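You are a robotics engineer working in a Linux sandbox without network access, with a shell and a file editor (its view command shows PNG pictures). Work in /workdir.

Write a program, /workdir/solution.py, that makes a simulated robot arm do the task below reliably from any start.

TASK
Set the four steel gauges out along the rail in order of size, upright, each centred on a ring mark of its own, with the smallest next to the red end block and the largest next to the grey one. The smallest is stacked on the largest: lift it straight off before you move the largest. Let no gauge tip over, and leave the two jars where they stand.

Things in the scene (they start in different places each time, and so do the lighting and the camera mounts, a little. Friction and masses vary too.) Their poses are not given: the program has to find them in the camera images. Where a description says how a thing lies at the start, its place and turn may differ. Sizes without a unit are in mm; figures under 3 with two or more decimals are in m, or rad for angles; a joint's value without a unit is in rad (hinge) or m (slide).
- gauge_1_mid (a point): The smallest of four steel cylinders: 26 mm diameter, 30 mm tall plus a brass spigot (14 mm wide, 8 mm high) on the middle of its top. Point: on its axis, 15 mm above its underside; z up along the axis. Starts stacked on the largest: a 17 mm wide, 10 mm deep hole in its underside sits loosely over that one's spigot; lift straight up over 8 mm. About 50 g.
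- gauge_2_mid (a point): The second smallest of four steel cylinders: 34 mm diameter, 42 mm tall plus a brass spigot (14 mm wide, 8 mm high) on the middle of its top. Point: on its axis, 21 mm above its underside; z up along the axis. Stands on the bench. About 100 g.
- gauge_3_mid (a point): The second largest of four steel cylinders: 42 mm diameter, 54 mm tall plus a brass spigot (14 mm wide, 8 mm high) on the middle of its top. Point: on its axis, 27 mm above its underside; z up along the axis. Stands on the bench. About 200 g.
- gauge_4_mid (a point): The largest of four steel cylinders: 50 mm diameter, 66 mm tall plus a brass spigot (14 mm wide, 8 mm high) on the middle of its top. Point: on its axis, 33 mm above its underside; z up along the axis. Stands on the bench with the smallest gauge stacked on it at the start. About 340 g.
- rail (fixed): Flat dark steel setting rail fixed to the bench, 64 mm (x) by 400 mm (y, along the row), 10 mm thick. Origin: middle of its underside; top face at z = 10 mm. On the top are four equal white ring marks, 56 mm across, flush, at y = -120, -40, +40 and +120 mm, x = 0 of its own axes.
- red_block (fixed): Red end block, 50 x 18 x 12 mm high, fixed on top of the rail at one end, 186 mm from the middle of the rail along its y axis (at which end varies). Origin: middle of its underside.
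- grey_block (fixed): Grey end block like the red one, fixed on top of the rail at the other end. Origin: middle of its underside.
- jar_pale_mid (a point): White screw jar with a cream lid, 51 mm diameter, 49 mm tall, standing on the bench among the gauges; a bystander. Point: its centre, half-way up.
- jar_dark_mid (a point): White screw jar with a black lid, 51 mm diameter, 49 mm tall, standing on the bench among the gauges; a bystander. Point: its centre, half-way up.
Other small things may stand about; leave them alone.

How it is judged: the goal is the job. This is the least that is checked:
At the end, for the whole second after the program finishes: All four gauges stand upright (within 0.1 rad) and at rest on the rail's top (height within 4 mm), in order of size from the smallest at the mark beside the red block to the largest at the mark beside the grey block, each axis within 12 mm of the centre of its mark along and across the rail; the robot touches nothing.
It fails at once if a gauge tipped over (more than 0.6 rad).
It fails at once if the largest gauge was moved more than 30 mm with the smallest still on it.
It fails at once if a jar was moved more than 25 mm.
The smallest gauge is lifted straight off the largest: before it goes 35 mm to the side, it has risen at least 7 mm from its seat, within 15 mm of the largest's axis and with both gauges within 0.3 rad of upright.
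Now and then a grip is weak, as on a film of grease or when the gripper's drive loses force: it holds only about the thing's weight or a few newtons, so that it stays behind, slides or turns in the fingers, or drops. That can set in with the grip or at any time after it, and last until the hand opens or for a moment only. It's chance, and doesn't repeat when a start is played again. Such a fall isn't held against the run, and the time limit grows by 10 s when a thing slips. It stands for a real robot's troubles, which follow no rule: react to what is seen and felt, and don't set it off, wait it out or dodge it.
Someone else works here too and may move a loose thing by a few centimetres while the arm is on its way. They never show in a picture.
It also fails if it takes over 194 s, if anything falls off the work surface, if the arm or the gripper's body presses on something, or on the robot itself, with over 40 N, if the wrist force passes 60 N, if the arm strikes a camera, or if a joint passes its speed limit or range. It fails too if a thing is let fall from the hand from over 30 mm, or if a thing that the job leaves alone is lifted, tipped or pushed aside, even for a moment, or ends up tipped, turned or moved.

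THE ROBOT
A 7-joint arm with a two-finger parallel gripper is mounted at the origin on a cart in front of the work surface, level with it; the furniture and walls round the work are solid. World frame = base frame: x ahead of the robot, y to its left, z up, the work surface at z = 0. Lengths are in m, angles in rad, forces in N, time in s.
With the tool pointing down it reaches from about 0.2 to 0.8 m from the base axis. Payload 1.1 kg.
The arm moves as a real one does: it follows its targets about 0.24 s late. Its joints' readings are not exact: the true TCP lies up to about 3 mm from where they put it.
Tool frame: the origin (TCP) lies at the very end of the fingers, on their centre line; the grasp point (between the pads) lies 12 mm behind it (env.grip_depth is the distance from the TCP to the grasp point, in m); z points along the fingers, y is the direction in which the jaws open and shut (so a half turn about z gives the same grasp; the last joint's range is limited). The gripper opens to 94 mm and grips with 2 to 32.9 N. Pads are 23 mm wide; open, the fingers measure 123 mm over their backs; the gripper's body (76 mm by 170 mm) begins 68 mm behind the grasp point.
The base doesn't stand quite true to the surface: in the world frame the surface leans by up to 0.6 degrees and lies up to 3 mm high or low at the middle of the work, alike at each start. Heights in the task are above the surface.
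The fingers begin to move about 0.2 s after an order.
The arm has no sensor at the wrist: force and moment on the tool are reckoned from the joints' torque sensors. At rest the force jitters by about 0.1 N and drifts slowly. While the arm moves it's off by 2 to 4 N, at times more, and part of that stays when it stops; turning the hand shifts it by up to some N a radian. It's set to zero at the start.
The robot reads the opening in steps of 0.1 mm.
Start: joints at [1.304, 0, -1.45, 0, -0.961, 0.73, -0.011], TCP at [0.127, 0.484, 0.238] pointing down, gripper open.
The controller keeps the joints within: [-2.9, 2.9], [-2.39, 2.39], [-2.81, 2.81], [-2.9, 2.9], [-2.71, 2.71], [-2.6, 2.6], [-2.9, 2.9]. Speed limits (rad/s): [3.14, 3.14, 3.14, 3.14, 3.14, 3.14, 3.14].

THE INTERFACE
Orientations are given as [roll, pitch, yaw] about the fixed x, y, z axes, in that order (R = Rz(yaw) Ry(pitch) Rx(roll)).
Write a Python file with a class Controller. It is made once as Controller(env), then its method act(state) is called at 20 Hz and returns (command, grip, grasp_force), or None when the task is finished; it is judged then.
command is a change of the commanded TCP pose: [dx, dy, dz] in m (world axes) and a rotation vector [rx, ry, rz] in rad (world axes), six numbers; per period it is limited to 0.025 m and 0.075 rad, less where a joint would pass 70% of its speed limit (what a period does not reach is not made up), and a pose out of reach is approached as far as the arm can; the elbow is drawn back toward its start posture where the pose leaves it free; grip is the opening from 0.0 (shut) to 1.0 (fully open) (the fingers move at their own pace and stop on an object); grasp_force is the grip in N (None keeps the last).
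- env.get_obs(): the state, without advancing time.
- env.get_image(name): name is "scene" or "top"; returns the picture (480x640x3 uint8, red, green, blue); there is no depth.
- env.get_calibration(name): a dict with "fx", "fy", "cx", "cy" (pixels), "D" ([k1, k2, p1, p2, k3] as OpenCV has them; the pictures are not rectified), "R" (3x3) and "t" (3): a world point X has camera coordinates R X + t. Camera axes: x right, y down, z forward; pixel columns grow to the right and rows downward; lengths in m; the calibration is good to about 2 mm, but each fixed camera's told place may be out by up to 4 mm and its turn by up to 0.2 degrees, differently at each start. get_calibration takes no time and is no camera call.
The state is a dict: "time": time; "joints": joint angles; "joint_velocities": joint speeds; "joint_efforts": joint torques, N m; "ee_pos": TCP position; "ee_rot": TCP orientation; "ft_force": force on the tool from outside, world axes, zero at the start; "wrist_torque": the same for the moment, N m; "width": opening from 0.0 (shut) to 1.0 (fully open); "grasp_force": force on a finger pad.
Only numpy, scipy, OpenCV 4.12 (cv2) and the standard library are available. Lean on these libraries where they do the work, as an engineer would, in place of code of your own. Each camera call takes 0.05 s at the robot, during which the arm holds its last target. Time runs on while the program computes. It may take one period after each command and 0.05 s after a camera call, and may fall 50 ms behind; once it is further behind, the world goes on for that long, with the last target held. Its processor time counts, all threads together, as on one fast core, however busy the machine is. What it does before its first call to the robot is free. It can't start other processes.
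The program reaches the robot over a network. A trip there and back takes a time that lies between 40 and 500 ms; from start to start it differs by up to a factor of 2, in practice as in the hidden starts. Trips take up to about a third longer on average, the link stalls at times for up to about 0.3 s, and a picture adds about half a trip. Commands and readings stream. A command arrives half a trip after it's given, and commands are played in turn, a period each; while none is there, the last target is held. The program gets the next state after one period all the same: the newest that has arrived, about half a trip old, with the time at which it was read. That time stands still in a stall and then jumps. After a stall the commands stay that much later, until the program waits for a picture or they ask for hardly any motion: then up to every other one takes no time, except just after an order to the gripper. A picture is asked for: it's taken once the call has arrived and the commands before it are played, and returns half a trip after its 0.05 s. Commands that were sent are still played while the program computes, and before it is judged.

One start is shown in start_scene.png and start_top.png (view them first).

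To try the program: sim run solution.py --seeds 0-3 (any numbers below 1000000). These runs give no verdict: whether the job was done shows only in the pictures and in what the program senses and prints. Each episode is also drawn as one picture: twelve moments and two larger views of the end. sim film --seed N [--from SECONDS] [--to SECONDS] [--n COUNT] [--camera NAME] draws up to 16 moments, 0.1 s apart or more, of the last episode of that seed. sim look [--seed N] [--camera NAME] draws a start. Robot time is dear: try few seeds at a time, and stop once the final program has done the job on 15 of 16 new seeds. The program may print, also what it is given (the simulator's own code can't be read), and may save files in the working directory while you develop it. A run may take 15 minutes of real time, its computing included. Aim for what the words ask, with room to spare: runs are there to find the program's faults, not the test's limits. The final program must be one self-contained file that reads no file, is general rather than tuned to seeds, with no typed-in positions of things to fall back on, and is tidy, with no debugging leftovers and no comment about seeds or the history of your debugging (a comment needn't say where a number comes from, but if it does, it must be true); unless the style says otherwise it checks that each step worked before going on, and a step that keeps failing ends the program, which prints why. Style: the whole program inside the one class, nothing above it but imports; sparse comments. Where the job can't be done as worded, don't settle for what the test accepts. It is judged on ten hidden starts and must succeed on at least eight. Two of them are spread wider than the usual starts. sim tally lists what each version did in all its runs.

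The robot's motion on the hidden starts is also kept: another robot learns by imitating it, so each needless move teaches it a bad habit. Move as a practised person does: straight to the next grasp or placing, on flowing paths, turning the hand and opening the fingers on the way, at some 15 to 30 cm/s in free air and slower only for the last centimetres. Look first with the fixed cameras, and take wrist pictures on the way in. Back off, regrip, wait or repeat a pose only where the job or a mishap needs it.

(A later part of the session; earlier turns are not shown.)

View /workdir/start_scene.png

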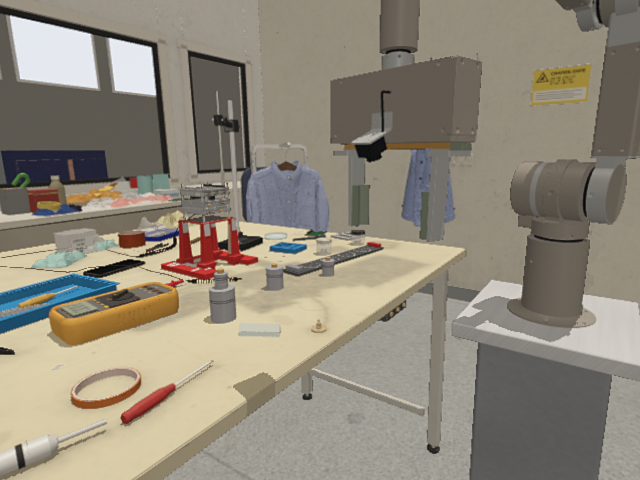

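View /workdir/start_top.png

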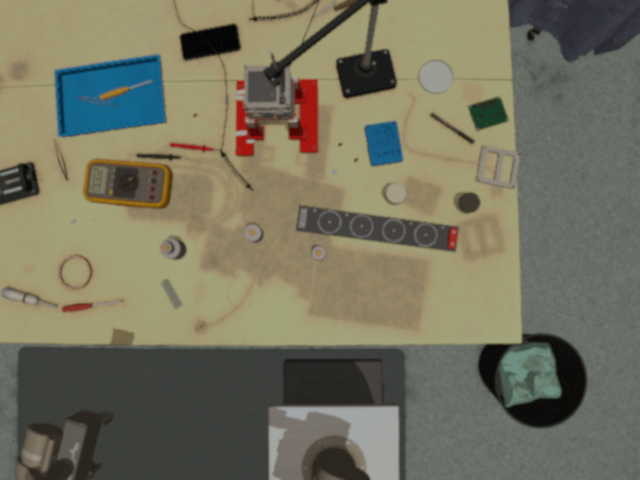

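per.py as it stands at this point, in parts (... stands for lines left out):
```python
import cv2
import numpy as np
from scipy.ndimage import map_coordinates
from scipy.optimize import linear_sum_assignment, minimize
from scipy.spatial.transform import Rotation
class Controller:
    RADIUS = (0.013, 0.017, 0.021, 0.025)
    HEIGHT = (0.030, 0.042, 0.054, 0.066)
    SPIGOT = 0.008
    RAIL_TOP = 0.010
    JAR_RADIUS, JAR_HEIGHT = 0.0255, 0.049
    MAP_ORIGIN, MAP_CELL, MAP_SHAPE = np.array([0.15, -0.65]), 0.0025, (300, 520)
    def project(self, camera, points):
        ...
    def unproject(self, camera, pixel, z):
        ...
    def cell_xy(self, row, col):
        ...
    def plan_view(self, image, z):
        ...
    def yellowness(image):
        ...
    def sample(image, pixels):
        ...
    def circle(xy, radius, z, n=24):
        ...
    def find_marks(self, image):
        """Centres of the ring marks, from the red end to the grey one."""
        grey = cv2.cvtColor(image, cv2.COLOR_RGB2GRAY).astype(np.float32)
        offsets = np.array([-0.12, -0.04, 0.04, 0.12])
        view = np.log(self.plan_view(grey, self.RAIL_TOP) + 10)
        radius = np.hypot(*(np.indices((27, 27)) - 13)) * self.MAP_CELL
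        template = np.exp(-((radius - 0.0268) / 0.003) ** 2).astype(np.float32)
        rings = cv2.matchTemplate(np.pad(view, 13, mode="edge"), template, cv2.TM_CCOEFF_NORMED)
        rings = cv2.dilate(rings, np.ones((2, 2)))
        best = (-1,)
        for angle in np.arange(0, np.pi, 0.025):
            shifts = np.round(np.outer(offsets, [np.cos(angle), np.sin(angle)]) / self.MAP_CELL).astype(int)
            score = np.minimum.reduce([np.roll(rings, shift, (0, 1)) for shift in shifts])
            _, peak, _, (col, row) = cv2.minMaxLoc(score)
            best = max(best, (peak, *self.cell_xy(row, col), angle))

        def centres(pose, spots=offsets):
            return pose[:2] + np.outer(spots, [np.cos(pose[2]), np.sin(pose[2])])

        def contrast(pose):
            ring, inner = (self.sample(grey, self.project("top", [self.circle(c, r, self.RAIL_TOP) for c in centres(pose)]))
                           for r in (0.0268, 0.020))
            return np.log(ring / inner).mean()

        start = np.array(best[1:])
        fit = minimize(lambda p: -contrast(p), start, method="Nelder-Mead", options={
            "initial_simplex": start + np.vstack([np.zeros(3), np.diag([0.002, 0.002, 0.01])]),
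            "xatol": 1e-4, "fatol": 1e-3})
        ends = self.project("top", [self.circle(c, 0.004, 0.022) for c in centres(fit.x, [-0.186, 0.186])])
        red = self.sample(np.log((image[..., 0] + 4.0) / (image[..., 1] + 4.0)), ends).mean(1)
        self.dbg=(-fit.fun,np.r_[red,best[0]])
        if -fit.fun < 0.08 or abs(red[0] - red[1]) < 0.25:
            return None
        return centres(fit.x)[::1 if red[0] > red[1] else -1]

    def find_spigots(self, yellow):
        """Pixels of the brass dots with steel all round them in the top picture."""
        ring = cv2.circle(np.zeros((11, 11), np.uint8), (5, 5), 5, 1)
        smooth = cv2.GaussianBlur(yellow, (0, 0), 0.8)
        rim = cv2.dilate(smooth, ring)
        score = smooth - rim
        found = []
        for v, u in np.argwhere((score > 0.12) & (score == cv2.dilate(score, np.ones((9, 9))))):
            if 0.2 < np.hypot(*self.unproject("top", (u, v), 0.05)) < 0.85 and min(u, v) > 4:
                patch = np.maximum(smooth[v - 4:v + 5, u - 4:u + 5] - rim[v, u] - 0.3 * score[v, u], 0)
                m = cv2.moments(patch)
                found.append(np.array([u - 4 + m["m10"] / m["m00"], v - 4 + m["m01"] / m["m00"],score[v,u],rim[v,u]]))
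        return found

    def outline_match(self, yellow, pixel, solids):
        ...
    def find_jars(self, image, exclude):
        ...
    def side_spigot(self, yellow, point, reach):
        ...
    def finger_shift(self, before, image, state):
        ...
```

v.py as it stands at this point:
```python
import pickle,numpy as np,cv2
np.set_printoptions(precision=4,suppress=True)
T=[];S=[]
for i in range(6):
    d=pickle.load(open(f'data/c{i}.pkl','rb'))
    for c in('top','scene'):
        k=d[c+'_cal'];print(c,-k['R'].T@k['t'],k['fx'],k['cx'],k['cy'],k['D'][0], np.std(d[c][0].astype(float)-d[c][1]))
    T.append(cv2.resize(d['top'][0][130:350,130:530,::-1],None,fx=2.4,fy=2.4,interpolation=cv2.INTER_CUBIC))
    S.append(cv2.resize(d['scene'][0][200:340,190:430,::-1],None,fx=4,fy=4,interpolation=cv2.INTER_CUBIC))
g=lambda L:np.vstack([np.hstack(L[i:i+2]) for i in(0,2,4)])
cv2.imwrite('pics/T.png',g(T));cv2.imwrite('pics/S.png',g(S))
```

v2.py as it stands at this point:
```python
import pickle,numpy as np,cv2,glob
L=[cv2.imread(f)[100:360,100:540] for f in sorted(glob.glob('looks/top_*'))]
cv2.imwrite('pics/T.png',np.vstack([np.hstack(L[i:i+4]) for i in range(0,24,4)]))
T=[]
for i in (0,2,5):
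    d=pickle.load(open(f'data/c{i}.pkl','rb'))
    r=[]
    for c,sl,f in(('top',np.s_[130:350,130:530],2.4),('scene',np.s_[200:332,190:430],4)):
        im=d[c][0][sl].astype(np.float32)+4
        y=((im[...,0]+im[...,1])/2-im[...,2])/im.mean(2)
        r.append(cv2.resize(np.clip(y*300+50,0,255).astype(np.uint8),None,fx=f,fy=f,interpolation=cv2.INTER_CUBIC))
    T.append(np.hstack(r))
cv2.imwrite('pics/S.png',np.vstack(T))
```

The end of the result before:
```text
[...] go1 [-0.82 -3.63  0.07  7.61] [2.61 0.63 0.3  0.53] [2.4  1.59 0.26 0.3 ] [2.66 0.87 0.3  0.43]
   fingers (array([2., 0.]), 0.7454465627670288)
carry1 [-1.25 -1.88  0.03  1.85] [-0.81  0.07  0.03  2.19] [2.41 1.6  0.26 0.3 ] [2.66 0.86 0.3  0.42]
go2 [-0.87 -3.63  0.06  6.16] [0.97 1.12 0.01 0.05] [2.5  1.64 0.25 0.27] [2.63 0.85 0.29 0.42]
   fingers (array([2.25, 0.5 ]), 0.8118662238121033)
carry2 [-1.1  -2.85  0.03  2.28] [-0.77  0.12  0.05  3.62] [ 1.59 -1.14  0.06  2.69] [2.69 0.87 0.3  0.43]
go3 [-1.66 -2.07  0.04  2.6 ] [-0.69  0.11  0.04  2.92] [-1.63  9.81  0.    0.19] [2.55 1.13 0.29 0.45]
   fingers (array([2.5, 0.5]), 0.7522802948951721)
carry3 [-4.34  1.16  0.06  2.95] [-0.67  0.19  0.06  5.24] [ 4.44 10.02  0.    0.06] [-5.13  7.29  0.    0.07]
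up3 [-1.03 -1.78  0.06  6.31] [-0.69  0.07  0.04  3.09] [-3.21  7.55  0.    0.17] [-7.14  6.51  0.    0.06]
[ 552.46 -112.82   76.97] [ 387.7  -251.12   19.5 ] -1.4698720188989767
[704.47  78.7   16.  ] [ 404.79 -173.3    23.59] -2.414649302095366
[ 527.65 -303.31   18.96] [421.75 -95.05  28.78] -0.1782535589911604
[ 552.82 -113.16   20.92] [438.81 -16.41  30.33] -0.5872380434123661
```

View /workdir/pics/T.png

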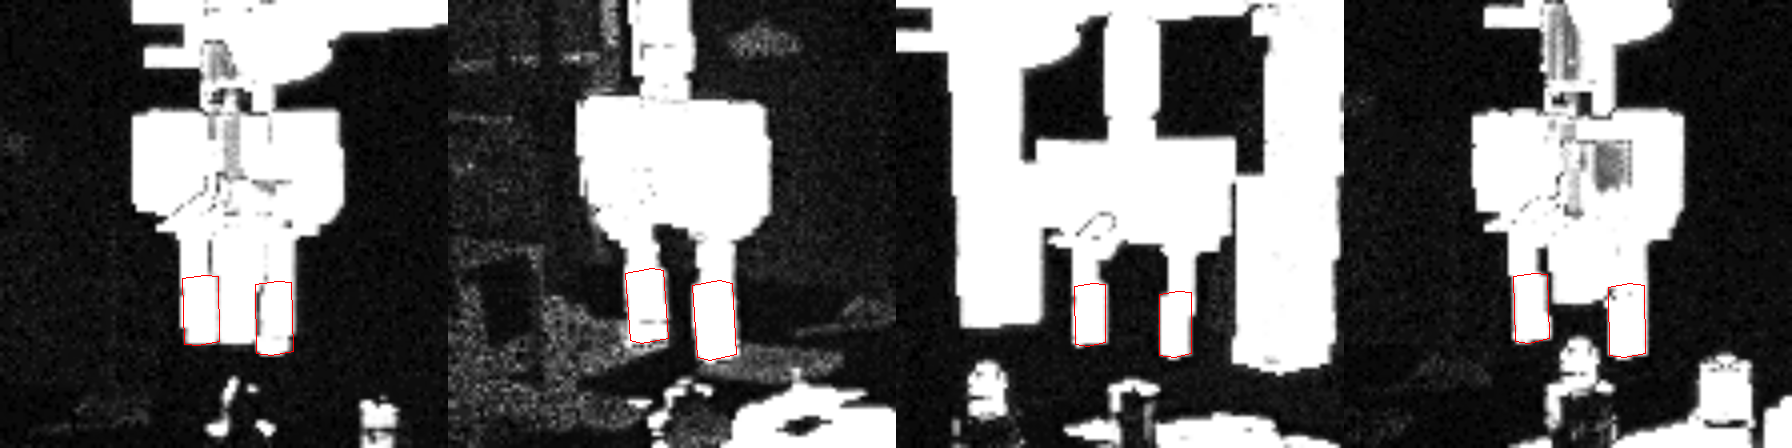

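```bash
cd /workdir; cat > solution.py <<'E'
import cv2
import numpy as np
from scipy.ndimage import map_coordinates, minimum_filter1d
from scipy.optimize import linear_sum_assignment, minimize
from scipy.spatial.transform import Rotation


class Controller:
    """Sets four gauges out on the rail's marks. Gauges are numbered 0 (smallest) to 3."""

    RADIUS = (0.013, 0.017, 0.021, 0.025)
    HEIGHT = (0.030, 0.042, 0.054, 0.066)
    GRIP_HEIGHT = (0.009, 0.012, 0.014, 0.018)  # fingertips above the gauge's underside
    SPIGOT = 0.008
    RAIL_TOP, BLOCK_TOP = 0.010, 0.022
    JAR_RADIUS, JAR_HEIGHT = 0.0255, 0.049
    CLUTTER_HEIGHT = 0.05
    OPENING, FINGER, PAD = 0.094, 0.0145, 0.023
    FORCE, SPEED, PERIOD = 16.0, 0.28, 0.05
    MAP_ORIGIN, MAP_CELL, MAP_SHAPE = np.array([0.15, -0.65]), 0.0025, (300, 520)

    class GiveUp(Exception):
        pass

    def __init__(self, env):
        self.env = env
        self.cells = self.MAP_ORIGIN + self.MAP_CELL * np.dstack(np.indices(self.MAP_SHAPE))
        self.cal = {name: env.get_calibration(name) for name in ("top", "scene")}
        self.state = env.get_obs()
        # Positions are kept as the top camera sees them; the arm must go to position + offset.
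        self.offset = np.zeros(3)
        self.aligned = False
        self.pos = np.array(self.state["ee_pos"], float)
        self.yaw = self.state["ee_rot"][2] % (2 * np.pi) - 2 * np.pi
        self.gap = self.OPENING
        self.jars = []
        self.lost = None
        self.job = self.run()

    def act(self, state):
        self.state = state
        try:
            return next(self.job, None)
        except self.GiveUp as reason:
            print("Giving up:", reason)
            return None

    # ---- The job ----

    def run(self):
        self.first_look()
        tries = [0] * 4
        while True:
            todo = self.misplaced()
            if not todo:
                yield from self.stand_back()
                if not self.misplaced():
                    print("All four gauges stand on their marks.")
                    return
                continue
            i = self.next_gauge(todo)
            tries[i] += 1
            if tries[i] > 6:
                raise self.GiveUp(f"gauge {i + 1} is still not on its mark after six tries")
            trouble = yield from self.transfer(i)
            if trouble:
                print(f"Gauge {i + 1} {trouble}; looking again.")
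                yield from self.stand_back()

    def misplaced(self):
        return [i for i in range(4) if np.linalg.norm(self.at[i, :2] - self.marks[i]) > 0.008]

    def stacked(self):
        return self.at[0, 2] > 0.05

    def next_gauge(self, todo):
        if self.stacked():
            return 0

        def cost(i):
            taken = any(np.linalg.norm(self.at[j, :2] - self.marks[i]) < self.RADIUS[i] + self.RADIUS[j] + 0.012
                        for j in range(4) if j != i)
            return np.linalg.norm(self.at[i, :2] - self.pos[:2]) + self.hidden_from_side(i) + 2 * taken

        return min(todo, key=cost)

    def transfer(self, i):
        """Moves gauge i to its mark. Returns what went wrong, or None."""
        size, lift = 2 * self.RADIUS[i], np.array([0, 0, self.GRIP_HEIGHT[i]])
        tall = self.HEIGHT[i] + self.SPIGOT
        yaw, gap = self.choose_grasp(i, self.at[i], self.easy_yaw, (0.030, 0.022, 0.016))
        hover = self.at[i] + [0, 0, tall + 0.012]
        hover[2] = max(hover[2], self.floor(hover[None], yaw, gap)[0])
        yield from self.travel(hover, yaw, gap)
        if not self.aligned:
            yield from self.wait(0.25)
        if not self.still_there(i):
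            return "is no longer where it stood"

        pressing = self.force_guard(10)
        if (yield from self.follow([self.at[i] + lift], speed=0.15, stop=pressing)):
            return "was in the way of the fingers"
        yield from self.wait(0.1)
        self.gap = size - 0.010
        yield from self.wait(1.6, lambda: self.state["grasp_force"] > 0.6 * self.FORCE or pressing())
        if pressing() or not self.holding(i) or self.state["grasp_force"] < 0.6 * self.FORCE:
            yield from self.release(gap)
            return "was not gripped properly"

        goal = np.append(self.marks[i], self.RAIL_TOP)
        yaw, gap = self.choose_grasp(i, goal, yaw, (0.020, 0.014))
        start = self.at[i].copy()
        self.at[i] = goal
        if (yield from self.carry(i, goal + lift, yaw)) is False:
            self.lost = i
            self.at[i] = start
            yield from self.release(gap)
            return "slipped from the fingers"
        if not (yield from self.release(gap, look=True)):
            raise self.GiveUp("the fingers do not open")
        return None

    def carry(self, i, goal, yaw):
        path = self.arch(goal - [0, 0, 0.002], yaw, 2 * self.RADIUS[i], held=i)
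        touching = self.force_guard(6)
        if (yield from self.follow(path, yaw, stop=lambda: not self.holding(i) or touching(), landing=0.2)):
            if not self.holding(i):
                return False
        for _ in range(3):
            if (yield from self.wait(0.9, touching)):
                break
            yield from self.follow([self.pos - [0, 0, 0.003]])
        return self.holding(i)

    def release(self, gap, look=False):
        self.gap = gap
        yield from self.wait(self.PERIOD)
        if look:
            self.track(self.picture("top"))
        return (yield from self.wait(1.5, lambda: self.width() > gap - 0.012))

    def stand_back(self):
        """Draws the arm in so that the top camera sees the work, and looks."""
        reach = np.linalg.norm(self.pos[:2])
        for distance in (max(reach - 0.2, 0.27), 0.24):
            spot = np.append(self.pos[:2] * distance / np.linalg.norm(self.pos[:2]), 0.14)
            yield from self.travel(spot, self.yaw, self.gap)
            yield from self.wait(0.15)
            seen = self.track(self.picture("top"), tolerance=0)
            if len(seen) == 4 - self.stacked():
                break
        if self.lost is not None:
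            raise self.GiveUp(f"gauge {self.lost + 1} is not to be seen upright")
        if self.misplaced():
            self.note_side_view(self.picture("scene"), seen)

    def width(self):
        return self.state["width"] * self.OPENING

    def holding(self, i):
        return abs(self.width() - (2 * self.RADIUS[i] - 0.001)) < 0.004

    def force_guard(self, limit):
        start = self.state["ft_force"][2]
        return lambda: self.state["ft_force"][2] - start > limit

    # ---- Motion ----

    def step(self, pos, yaw):
        command = np.array([*(pos - self.pos), 0, 0, yaw - self.yaw])
        self.pos, self.yaw = np.array(pos), yaw
        return command, self.gap / self.OPENING, self.FORCE

    def wait(self, seconds, until=None):
        for _ in range(round(seconds / self.PERIOD)):
            if until and until():
                return True
            yield self.step(self.pos, self.yaw)
        return False

    def follow(self, points, yaw=None, speed=SPEED, stop=None, landing=0.45):
        """Glides along the points, turning on the level part. Returns True if `stop` ended it."""
        points = np.vstack([self.pos, np.asarray(points) + self.offset])
        length = np.append(0, np.cumsum(np.linalg.norm(np.diff(points, axis=0), axis=1)))
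        s, ds = np.linspace(0, length[-1] + 1e-6, int(length[-1] / 0.002) + 5, retstep=True)
        path = np.column_stack([np.interp(s, length, axis) for axis in points.T])
        level = np.append(0, np.cumsum(np.linalg.norm(np.diff(path[:, :2], axis=0), axis=1) + 1e-9))
        turned = self.yaw + (0 if yaw is None else yaw - self.yaw) * level / level[-1]
        bend = np.linalg.norm(np.gradient(np.gradient(path, ds, axis=0), ds, axis=0), axis=1)
        limit = np.minimum(np.sqrt(1.2 / (bend + 1e-6)), 1.3 / (np.abs(np.gradient(turned, ds)) + 1e-6))
        squared = np.minimum(minimum_filter1d(np.minimum(limit, speed), 3) ** 2, 2 * landing * (s[-1] - s))
        squared[0] = 0
        v = np.sqrt((squared + 2 * 0.7 * np.abs(s[:, None] - s)).min(1))
        times = np.append(0, np.cumsum(2 * ds / (v[1:] + v[:-1])))
        for t in np.linspace(0, times[-1], int(times[-1] / self.PERIOD) + 2)[1:]:
            if stop and stop():
                return True
            yield self.step([np.interp(t, times, axis) for axis in path.T], np.interp(t, times, turned))
        return False

    def travel(self, goal, yaw, gap):
        """Moves the empty hand; the fingers take their new opening once clear of things."""
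        path = self.arch(goal, yaw, max(gap, self.gap))
        start = self.pos.copy()
        for command in self.follow(path, yaw):
            yield command
            if np.linalg.norm((self.pos - start)[:2]) > 0.02:
                self.gap = gap
        self.gap = gap

    def arch(self, goal, yaw, gap, held=None):
        """The lowest rounded path to the goal that clears everything, upright at both ends."""
        start = self.pos - self.offset
        z0, z1 = self.floor(np.array([start, goal]), np.array([self.yaw, yaw]), gap, held)
        if held is not None:
            z0, z1 = max(z0, start[2] + 0.018), max(z1, goal[2] + 0.015)
        a, b = np.append(start[:2], max(z0, start[2])), np.append(goal[:2], max(z1, goal[2]))
        t = np.linspace(0, 1, 120)[:, None]
        across = t * t * (3 - 2 * t)
        line = a + (b - a) * across
        floor = self.floor(line, self.yaw + (yaw - self.yaw) * across[:, 0], gap, held)
        for rise in np.arange(0.010, 0.12, 0.004):
            path = line + [0, 0, rise] * 4 * t * (1 - t)
            if np.all(path[:, 2] >= floor - 0.004):
                break
        return np.vstack([path, goal])

    # ---- Room round things ----

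    def obstacles(self, skip=None):
        """Rows of x, y, radius and top."""
        along = (self.marks[3] - self.marks[0]) / 0.24
        across = np.array([-along[1], along[0]])
        middle = self.marks.mean(0)
        rows = [[*self.at[j, :2], self.RADIUS[j], self.at[j, 2] + self.HEIGHT[j] + self.SPIGOT]
                for j in range(4) if j != skip]
        rows += [[*jar, self.JAR_RADIUS, self.JAR_HEIGHT] for jar in self.jars]
        for side in (-0.018, 0, 0.018):
            rows += [[*(middle + s * along + side * across), 0.011, self.BLOCK_TOP] for s in (-0.186, 0.186)]
            rows += [[*(middle + s * along + side * across), 0.015, self.RAIL_TOP] for s in np.linspace(-0.186, 0.186, 20)]
        rows += [[*xy, 0.007, self.CLUTTER_HEIGHT] for xy in self.clutter]
        return np.array(rows)

    @staticmethod
    def box_distance(points, centres, yaws, half_x, half_y):
        """Distances [pose, point] to a rectangle given in the tool's axes."""
        d = points[None, :, :2] - centres[:, None, :2]
        c, s = np.reshape(np.cos(yaws), (-1, 1)), np.reshape(np.sin(yaws), (-1, 1))
        x, y = d[..., 0] * c + d[..., 1] * s, d[..., 0] * s - d[..., 1] * c
        return np.hypot(np.maximum(np.abs(x) - half_x, 0), np.maximum(np.abs(y) - half_y, 0))

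    def floor(self, points, yaws, gap, held=None):
        """Lowest safe height of the fingertips at each point."""
        things = self.obstacles(held)
        room = self.box_distance(things, points, yaws, self.PAD / 2, gap / 2 + self.FINGER)
        below, margin = 0, 0.03
        if held is not None:
            room = np.minimum(room, self.box_distance(things, points, yaws, 0, 0) - self.RADIUS[held])
            below, margin = self.GRIP_HEIGHT[held], 0.018
        return np.where(room - things[:, 2] < margin, things[:, 3], 0).max(1) + below + 0.014

    def choose_grasp(self, i, base, preferred, spares):
        """The yaw nearest the preferred one, and an opening, that leave room round the hand."""
        things = self.obstacles(i)
        things = things[things[:, 3] > base[2] + self.GRIP_HEIGHT[i] - 0.006]
        if base[2] > 0.05:
            things = things[np.linalg.norm(things[:, :2] - base[:2], axis=1) > 0.01]
        yaws = preferred + np.linspace(-np.pi / 2, np.pi / 2, 37)
        wrist = np.abs(yaws + np.pi - np.arctan2(base[1], base[0]))
        body = self.box_distance(self.clutter, base[None], yaws, 0.045, 0.085).min(1, initial=1)
        options = []
        for spare in spares:
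            gap = 2 * self.RADIUS[i] + spare
            room = self.box_distance(things, base[None], yaws, self.PAD / 2, gap / 2 + self.FINGER) - things[:, 2]
            cost = (np.abs(yaws - preferred) + 40 * (spares[0] - spare) + 10 * (wrist > 2.6)
                    + 200 * np.maximum(0.018 - room.min(1, initial=1), 0) + 1.5 * (body < 0.003))
            options.append((cost.min(), yaws[cost.argmin()], gap))
        return min(options)[1:]

    # ---- Keeping track of things ----

    def picture(self, camera):
        image = self.env.get_image(camera)
        self.state = self.env.get_obs()
        return image

    def first_look(self):
        kinds = {0: [(self.RADIUS[3], 0, self.HEIGHT[3]), (self.RADIUS[0], self.HEIGHT[3], self.HEIGHT[3] + self.HEIGHT[0])],
                 1: [(self.RADIUS[1], 0, self.HEIGHT[1])], 2: [(self.RADIUS[2], 0, self.HEIGHT[2])]}
        for _ in range(3):
            image = self.picture("top")
            yellow = self.yellowness(image)
            self.marks, spots = self.find_marks(image), self.find_spigots(yellow)
            if self.marks is not None and len(spots) >= 3:
                break
        else:
            raise self.GiveUp("the rail and the gauges are not all to be seen")
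        match = [[self.outline_match(yellow, spot, solids) for spot in spots] for solids in kinds.values()]
        self.at = np.zeros((4, 3))
        for i, j in zip(*linear_sum_assignment(match, maximize=True)):
            _, bottom, top = kinds[i][-1]
            self.at[i] = *self.unproject("top", spots[j], top + self.SPIGOT - 0.001), bottom
        self.at[3, :2] = self.at[0, :2]
        self.jars = self.find_jars(image)
        self.clutter = self.find_clutter(image)
        self.side_error = {}
        self.note_side_view(self.picture("scene"), range(3))
        # The jaws close across the scene camera's line of sight, the direction in which it can align them.
        sight = self.at[0] - self.eye("scene")
        self.easy_yaw = (np.arctan2(sight[1], sight[0]) + np.pi / 2) % np.pi - 1.5 * np.pi

    def track(self, image, tolerance=0.006):
        """Updates whatever the top picture shows. Returns the gauges seen."""
        spots = self.find_spigots(self.yellowness(image))
        exposed = range(4 - self.stacked())
        cost = np.full((len(exposed), len(spots) + 4), 0.1)
        for i in exposed:
            for j, spot in enumerate(spots):
                cost[i, j] = np.linalg.norm(self.unproject("top", spot, self.spigot(i)[2]) - self.at[i, :2])
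                if i == self.lost:
                    cost[i, j] = 0.09 + 0.01 * cost[i, j]
        seen = []
        for i, j in zip(*linear_sum_assignment(np.sqrt(cost))):
            if j < len(spots):
                seen.append(i)
                if cost[i, j] > tolerance:
                    self.locate(i, spots[j], image)
        jars = self.find_jars(image)
        self.jars = jars + [old for old in self.jars if all(np.linalg.norm(old - new) > 0.045 for new in jars)] * (len(jars) < 2)
        return seen

    def locate(self, i, spot, image):
        top = self.HEIGHT[i] + self.SPIGOT - 0.001
        xy = self.unproject("top", spot, self.at[i, 2] + top)
        if i == 0 and self.stacked() and self.lost != 0:
            base = self.HEIGHT[3]
            self.at[3, :2] = xy
        elif i == 0 and np.linalg.norm(xy - self.at[3, :2]) < 0.02:
            base = self.HEIGHT[3]
        else:
            base = self.RAIL_TOP * (self.rail_distance(xy[None])[0] == 0)
        self.at[i] = *self.unproject("top", spot, base + top), base
        if i == self.lost:
            self.lost = None

    def rail_distance(self, points):
        along = self.marks[3] - self.marks[0]
        return self.box_distance(points, self.marks.mean(0)[None], np.arctan2(along[1], along[0]), 0.2, 0.032)[0]

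    def spigot(self, i):
        return self.at[i] + [0, 0, self.HEIGHT[i] + self.SPIGOT - 0.002]

    def hidden_from_side(self, i):
        point, things = self.spigot(i), self.obstacles(i)[:3 + len(self.jars)]
        sight = self.eye("scene") - point
        sight /= np.linalg.norm(sight[:2])
        d = things[:, :2] - point[:2]
        along, aside = d @ sight[:2], np.abs(d @ [-sight[1], sight[0]])
        return bool(np.any((along > 0.01) & (aside < things[:, 2] + 0.008)
                           & (things[:, 3] + 0.002 > point[2] + (along - things[:, 2]) * sight[2])))

    def note_side_view(self, image, gauges):
        """Notes, for gauges just seen from the top, how far off the scene camera shows them."""
        yellow = self.yellowness(image)
        for i in gauges:
            self.side_error.pop(i, None)
            if not self.hidden_from_side(i):
                self.side_error[i] = self.side_spigot(yellow, self.spigot(i))

    def still_there(self, i):
        """Checks gauge i from the side with the hand above it; the first time, aligns the hand with it too."""
        known = [error for error in self.side_error.values() if error is not None]
        if self.hidden_from_side(i) or not known or self.side_error.get(i, 0) is None:
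            return True
        image = self.picture("scene")
        error = self.side_spigot(self.yellowness(image), self.spigot(i))
        if error is None:
            return False
        change = error - self.side_error.get(i, np.mean(known, 0))
        if np.any(np.abs(change) > ([1.5, 0.7] if i in self.side_error else [2.0, 1.2])):
            return False
        if not self.aligned:
            shift = self.finger_shift(image)
            if shift is not None:
                sight = self.at[i] - self.eye("scene")
                aside = np.array([sight[1], -sight[0], 0]) / np.linalg.norm(sight[:2])
                pixels = self.project("scene", [self.spigot(i), self.spigot(i) + 0.001 * aside])
                self.offset = 0.001 * aside * (error[0] - shift) / (pixels[1, 0] - pixels[0, 0])
                self.aligned = True
        return True

    # ---- Cameras ----

    def eye(self, camera):
        return -self.cal[camera]["R"].T @ self.cal[camera]["t"]

    def lens(self, camera):
        c = self.cal[camera]
        return np.array([[c["fx"], 0, c["cx"]], [0, c["fy"], c["cy"]], [0, 0, 1]]), np.asarray(c["D"], float)

    def project(self, camera, points):
        c, points = self.cal[camera], np.asarray(points, float)
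        pixels, _ = cv2.projectPoints(points.reshape(-1, 3), cv2.Rodrigues(c["R"])[0], c["t"], *self.lens(camera))
        return pixels.reshape(*points.shape[:-1], 2)

    def unproject(self, camera, pixel, z):
        flat = cv2.undistortPoints(np.array([[pixel]], float), *self.lens(camera))[0, 0]
        ray, eye = self.cal[camera]["R"].T @ [*flat, 1], self.eye(camera)
        return (eye + ray * (z - eye[2]) / ray[2])[:2]

    def plan_view(self, image, z):
        """The top picture resampled on the map's cells at height z."""
        c = self.cal["top"]
        plane = np.array([[0, self.MAP_CELL, self.MAP_ORIGIN[0]], [self.MAP_CELL, 0, self.MAP_ORIGIN[1]], [0, 0, z]])
        rays = c["R"] @ plane + np.outer(c["t"], [0, 0, 1])
        maps = cv2.initUndistortRectifyMap(*self.lens("top"), np.eye(3), np.linalg.inv(rays), self.MAP_SHAPE[::-1], cv2.CV_32F)
        return cv2.remap(image, *maps, cv2.INTER_LINEAR, borderMode=cv2.BORDER_REPLICATE)

    @staticmethod
    def yellowness(image):
        """High on brass, middling on the bench, low on steel, and nearly blind to shadow."""
        r, g, b = cv2.split(image.astype(np.float32) + 4)
        return 3 * (np.minimum(r, g) - b) / (r + g + b)

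    @staticmethod
    def sample(image, pixels):
        return map_coordinates(image, [pixels[..., 1], pixels[..., 0]], order=1, mode="nearest")

    @staticmethod
    def circle(xy, radius, z, n=24):
        a = np.linspace(0, 2 * np.pi, n, endpoint=False)
        return np.stack([xy[0] + radius * np.cos(a), xy[1] + radius * np.sin(a), np.full(n, z)], -1)

    # ---- Finding things in pictures ----

    def find_marks(self, image):
        """Centres of the ring marks from the red end to the grey one, or None."""
        grey = np.log(cv2.cvtColor(image, cv2.COLOR_RGB2GRAY).astype(np.float32) + 10)
        view = self.plan_view(grey, self.RAIL_TOP)
        spacing, ring = np.array([-0.12, -0.04, 0.04, 0.12]), 0.0268
        spokes = self.circle((0, 0), 1 / self.MAP_CELL, 0)[:, :2]
        on, inside, outside = (np.array([np.roll(view, np.round(s * r).astype(int), (0, 1)) for s in spokes])
                               for r in (ring, ring - 0.006, ring + 0.004))
        rings = cv2.dilate(np.clip(on - (inside + outside) / 2, -0.08, 0.08).mean(0), np.ones((3, 3)))
        best = (-np.inf,)
        for angle in np.arange(0, np.pi, 0.025):
            shifts = np.round(np.outer(spacing, [np.cos(angle), np.sin(angle)]) / self.MAP_CELL).astype(int)
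            score = np.minimum.reduce([np.roll(rings, shift, (0, 1)) for shift in shifts])
            _, peak, _, (col, row) = cv2.minMaxLoc(score)
            best = max(best, (peak, *self.cells[row, col], angle))

        def centres(pose, spots=spacing):
            return pose[:2] + np.outer(spots, [np.cos(pose[2]), np.sin(pose[2])])

        def contrast(pose):
            circles = [[self.circle(c, r, self.RAIL_TOP) for c in centres(pose)] for r in (ring, ring - 0.007)]
            white, dark = self.sample(grey, self.project("top", circles))
            return float(np.mean(white - dark))

        simplex = np.array(best[1:]) + np.vstack([np.zeros(3), np.diag([0.002, 0.002, 0.01])])
        fit = minimize(lambda pose: -contrast(pose), simplex[0], method="Nelder-Mead",
                       options={"initial_simplex": simplex, "xatol": 1e-4, "fatol": 1e-3})
        ends = self.project("top", [self.circle(c, 0.004, self.BLOCK_TOP) for c in centres(fit.x, [-0.186, 0.186])])
        red = self.sample(np.log((image[..., 0] + 4.0) / (image[..., 1] + 4.0)), ends).mean(1)
        if -fit.fun < 0.06 or abs(red[0] - red[1]) < 0.25:
            return None
        return centres(fit.x)[::1 if red[0] > red[1] else -1]

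    def find_spigots(self, yellow):
        """Pixels of the brass dots with steel all round them in the top picture."""
        smooth = cv2.GaussianBlur(yellow, (0, 0), 0.8)
        rim = cv2.dilate(smooth, cv2.circle(np.zeros((11, 11), np.uint8), (5, 5), 5, 1))
        score = smooth - rim
        found = []
        for v, u in np.argwhere((score > 0.2) & (score == cv2.dilate(score, np.ones((9, 9))))):
            if 0.2 < np.hypot(*self.unproject("top", (u, v), 0.05)) < 0.85 and min(u, v) > 4:
                m = cv2.moments(np.maximum(smooth[v - 4:v + 5, u - 4:u + 5] - rim[v, u] - 0.3 * score[v, u], 0))
                found.append(np.array([u - 4 + m["m10"] / m["m00"], v - 4 + m["m01"] / m["m00"]]))
        return found

    def outline_match(self, yellow, pixel, solids):
        """How well upright steel cylinders (radius, bottom, top) under a spigot explain the top picture."""
        xy = self.unproject("top", pixel, solids[-1][2] + self.SPIGOT)
        corner = np.round(pixel) - 24
        model = np.zeros((49 * 4, 49 * 4), np.float32)
        for radius, *levels in solids:
            points = self.project("top", np.vstack([self.circle(xy, radius, z) for z in levels]))
            cv2.fillConvexPoly(model, cv2.convexHull(np.round((points - corner + 0.375) * 4).astype(np.int32)), 1)
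        steel = cv2.GaussianBlur(cv2.resize(model, (49, 49), interpolation=cv2.INTER_AREA), (0, 0), 1)
        patch = cv2.getRectSubPix(yellow, (49, 49), tuple(corner + 24))
        distance = np.hypot(*(np.indices((49, 49)) - 24))
        used = (distance > 4.5) & (distance < 16)
        return -np.corrcoef(steel[used], patch[used])[0, 1]

    def find_jars(self, image):
        """Centres of up to two plain round lids."""
        view = np.log(self.plan_view(image, self.JAR_HEIGHT).astype(np.float32) + 10)
        view = cv2.GaussianBlur(view, (0, 0), 0.6)
        gx, gy = cv2.Scharr(view, -1, 0, 1) / 32, cv2.Scharr(view, -1, 1, 0) / 32
        score = np.zeros(self.MAP_SHAPE, np.float32)
        for x, y, _ in self.circle((0, 0), 1, 0, 16)[:8].astype(np.float32):
            radial, tangent = (np.maximum.reduce(cv2.split(np.abs(g))) for g in (gx * x + gy * y, gy * x - gx * y))
            edge = np.clip((radial - tangent) / 0.03, -1, 1) / 16
            shift = np.round(np.array([x, y]) * self.JAR_RADIUS / self.MAP_CELL).astype(int)
            score += np.roll(edge, shift, (0, 1)) + np.roll(edge, -shift, (0, 1))
        disc = cv2.getStructuringElement(cv2.MORPH_ELLIPSE, (13, 13))
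        plain = cv2.morphologyEx(view[..., 2], cv2.MORPH_GRADIENT, disc) < 0.2
        plain &= np.abs(view[..., 0] - view[..., 2]) < 0.5
        score = cv2.GaussianBlur(score, (0, 0), 0.5) * plain * (np.linalg.norm(self.cells, axis=-1) < 0.85)
        jars = []
        for _ in range(2):
            _, peak, _, (col, row) = cv2.minMaxLoc(score)
            if peak > 0.7:
                jars.append(self.cells[row, col])
            cv2.circle(score, (col, row), 16, 0, -1)
        return jars

    def find_clutter(self, image):
        """Points on other things: whatever is strongly coloured or dark, and more than a wire."""
        view = np.log(self.plan_view(image, 0.02).astype(np.float32) + 10)
        view -= np.median(view[60:240:4, ::4], (0, 1))
        odd = (np.ptp(view, axis=2) > 0.55) | (view.mean(2) < -0.8)
        odd = cv2.morphologyEx(odd.astype(np.uint8), cv2.MORPH_OPEN, np.ones((5, 5)))
        points = self.cells[::4, ::4][odd[::4, ::4] > 0]
        known = np.array([*self.at[:, :2], *self.jars])
        apart = np.linalg.norm(points[:, None] - known, axis=2).min(1) > 0.045
        return points[apart & (self.rail_distance(points) > 0.012) & (points[:, 0] > 0.33)]

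    def side_spigot(self, yellow, point):
        """Pixels from where the point should show in the scene picture to the brass near it, or None."""
        pixel = self.project("scene", point)
        corner = np.round(pixel) - 14
        patch = cv2.getRectSubPix(yellow, (29, 29), tuple(corner + 14))
        smooth = cv2.GaussianBlur(patch, (0, 0), 0.8)
        near = np.hypot(*(np.indices(patch.shape) - 14)) <= 6
        _, peak, _, (col, row) = cv2.minMaxLoc(smooth, near.astype(np.uint8))
        contrast = peak - max(smooth[row + 2:row + 8, col].min(), smooth[row - 5:row - 1, col].min() - 0.1)
        above = patch - (peak - 0.3 * contrast)
        labels = cv2.connectedComponents((above > 0).astype(np.uint8), connectivity=4)[1]
        if contrast < 0.14 or labels[row, col] == 0:
            return None
        m = cv2.moments(np.minimum(above, 0.18 * contrast) * (labels == labels[row, col]), False)
        return corner + [m["m10"] / m["m00"], m["m01"] / m["m00"]] - pixel

    def finger_shift(self, image):
        """Pixels by which the scene picture shows the fingers right of where the joints put them, or None."""
        turn, half = Rotation.from_euler("xyz", self.state["ee_rot"]), self.width() / 2
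        edges = []
        for side in (-1, 1):
            lines = np.array([[[x, side * y, -z] for z in np.linspace(0.008, 0.044, 12)]
                              for x in (-self.PAD / 2, self.PAD / 2) for y in (half, half + self.FINGER)])
            pixels = self.project("scene", self.state["ee_pos"] + lines @ turn.as_matrix().T)
            edges.append(pixels[np.argsort(pixels[:, 0, 0])[[0, -1]]])
        slope = cv2.Scharr(np.log(image.astype(np.float32) + 10), -1, 1, 0) / 32
        slope = np.tanh(np.maximum.reduce(cv2.split(np.abs(slope))) / 0.15)
        shifts = np.arange(-6, 6.01, 0.1)
        score = self.sample(slope, np.reshape(edges, (-1, 2)) + shifts[:, None, None] * [1, 0]).mean(1)
        return shifts[score.argmax()] if score.max() > 0.25 else None
E
cat > devtail.py <<'E'


Base = Controller
class Controller(Base):
    def __init__(self, env):
        super().__init__(env)
        self.log=[];self.pics=[];self.tag=''
        self.name='data/r_%d_%d.pkl'%(abs(self.cal['top']['t'][0]*1e6)%1e5, np.random.default_rng().integers(1000))
        print(self.name)
    def say(self,*a):
        with np.printoptions(precision=2,suppress=True): print('%.1f'%self.state['time'],*a)
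    def save(self):
        import pickle
        pickle.dump(dict(log=self.log,pics=self.pics,cal=self.cal),open(self.name,'wb'))
    def act(self,state):
        c=super().act(state)
        self.log.append(dict(state,cmd=np.r_[self.pos,self.yaw],gap=self.gap,tag=self.tag))
        if c is None or len(self.log)%10==0 and not self.holding_any(): 
            if c is None or state['grasp_force']<1 and self.tag[:1]=='c' or len(self.log)%100==0: self.save()
        if c is None and hasattr(self,'at'):
            self.say('final err mm',*(1000*(self.at[:,:2]-self.marks)).round(1),'offset',self.offset[:2]*1000,'q7',min(s['joints'][6] for s in self.log).round(2),max(s['joints'][6] for s in self.log).round(2))
        return c
    def holding_any(self): return False
    def picture(self,c):
        im=super().picture(c);self.pics.append((c,im,self.state,self.tag,getattr(self,'at',np.zeros(1)).copy()));return im
    def transfer(self,i):
        self.tag='t%d'%i
        r=yield from super().transfer(i)
        if r: self.say('trouble',i,r)
        return r
    def carry(self,i,*a):
        self.tag='c%d'%i;n=len(self.log)
        r=yield from super().carry(i,*a)
        f=[s['grasp_force'] for s in self.log[n:]];w=[s['width']*94 for s in self.log[n:]]
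        if min(f)<9 or np.ptp(w)>.7: self.say('WEAK carry',i,'force',round(min(f),1),'width',round(min(w),1),round(max(w),1))
        self.tag='r%d'%i
        return r
    def locate(self,i,*a):
        old=self.at[i].copy();super().locate(i,*a)
        if np.linalg.norm(old-self.at[i])>.006: self.say('MOVED',i,old*1000,(self.at[i]-old)*1000)
    def track(self,*a,**k):
        old=list(self.jars);r=super().track(*a,**k)
        for j in self.jars:
            if not old or min(np.linalg.norm(j-o) for o in old)>.008: self.say('JAR',j,old)
        return r
E
cat > go.sh <<'E'
cat solution.py devtail.py > dev.py; sim run dev.py --seeds $1 | grep -v -e '^  printed' -e 'drawn, picture' | sed 's/(forces smoothed.*limit)//'
E
cat > t3.py <<'E'
import pickle,glob,cv2,numpy as np,time
from solution import Controller
D=[pickle.load(open(f'data/c{i}.pkl','rb')) for i in range(6)]
L=[(d['top'][0],d) for d in D]+[(cv2.imread(f)[...,::-1].copy(),D[0]) for f in sorted(glob.glob('looks/top_*'))]
class E:
    def get_calibration(s,n): return d[n+'_cal']
    def get_obs(s): return d['obs']
    def get_image(s,n): return im if n=='top' else d['scene'][0]
V=[]
for k,(im,d) in enumerate(L):
    c=Controller(E());t=time.process_time()
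    try:c.first_look()
    except c.GiveUp as e: print(k,e);continue
    t=time.process_time()-t
    if len(c.jars)<2 or k<2: print(k,t,c.jars,c.side_error)
    v=im[...,::-1].copy()
    for p in c.project('top',np.c_[c.clutter,np.full(len(c.clutter),.02)]): cv2.circle(v,tuple(p.astype(int)),1,(255,0,255))
    for j in c.jars: cv2.circle(v,tuple(c.project('top',[*j,.049]).round().astype(int)),12,(0,255,0))
    for i in range(4):
        cv2.putText(v,str(i+1),tuple(c.project('top',[*c.marks[i],.01]).astype(int)),0,.4,(0,255,255))
        if i<3:
            y,g=c.choose_grasp(i,c.at[i],c.easy_yaw,(.03,.022,.016));a=np.array([np.sin(y),-np.cos(y),0])*(g/2+.0145)
            cv2.line(v,*[tuple(p) for p in c.project('top',[c.at[i]+a,c.at[i]-a]).astype(int)],(255,0,0))
            cv2.putText(v,str(i+1),tuple(c.project('top',c.at[i]).astype(int)+8),0,.4,(0,0,255))
    V.append(v[120:330,130:520])
V+=[V[0]*0]*(50-len(V))
cv2.imwrite('pics/T.png',np.vstack([np.hstack(V[i:i+5]) for i in range(0,50,5)]))
E
python3 t3.py
```

View /workdir/pics/T.png

```text
0 0.2073769700000001 [array([0.6225, 0.1525]), array([0.58  , 0.2875])] {0: array([2.67862465, 1.41899339]), 1: array([2.73248274, 0.69440106]), 2: array([2.42604309, 1.89125493])}
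1 0.13437721099999989 [array([ 0.5725, -0.325 ]), array([ 0.6075, -0.155 ])] {0: array([-0.0392873 ,  1.18126569]), 1: array([0.31041186, 0.61046934]), 2: array([-0.11193992,  1.05036128])}
```

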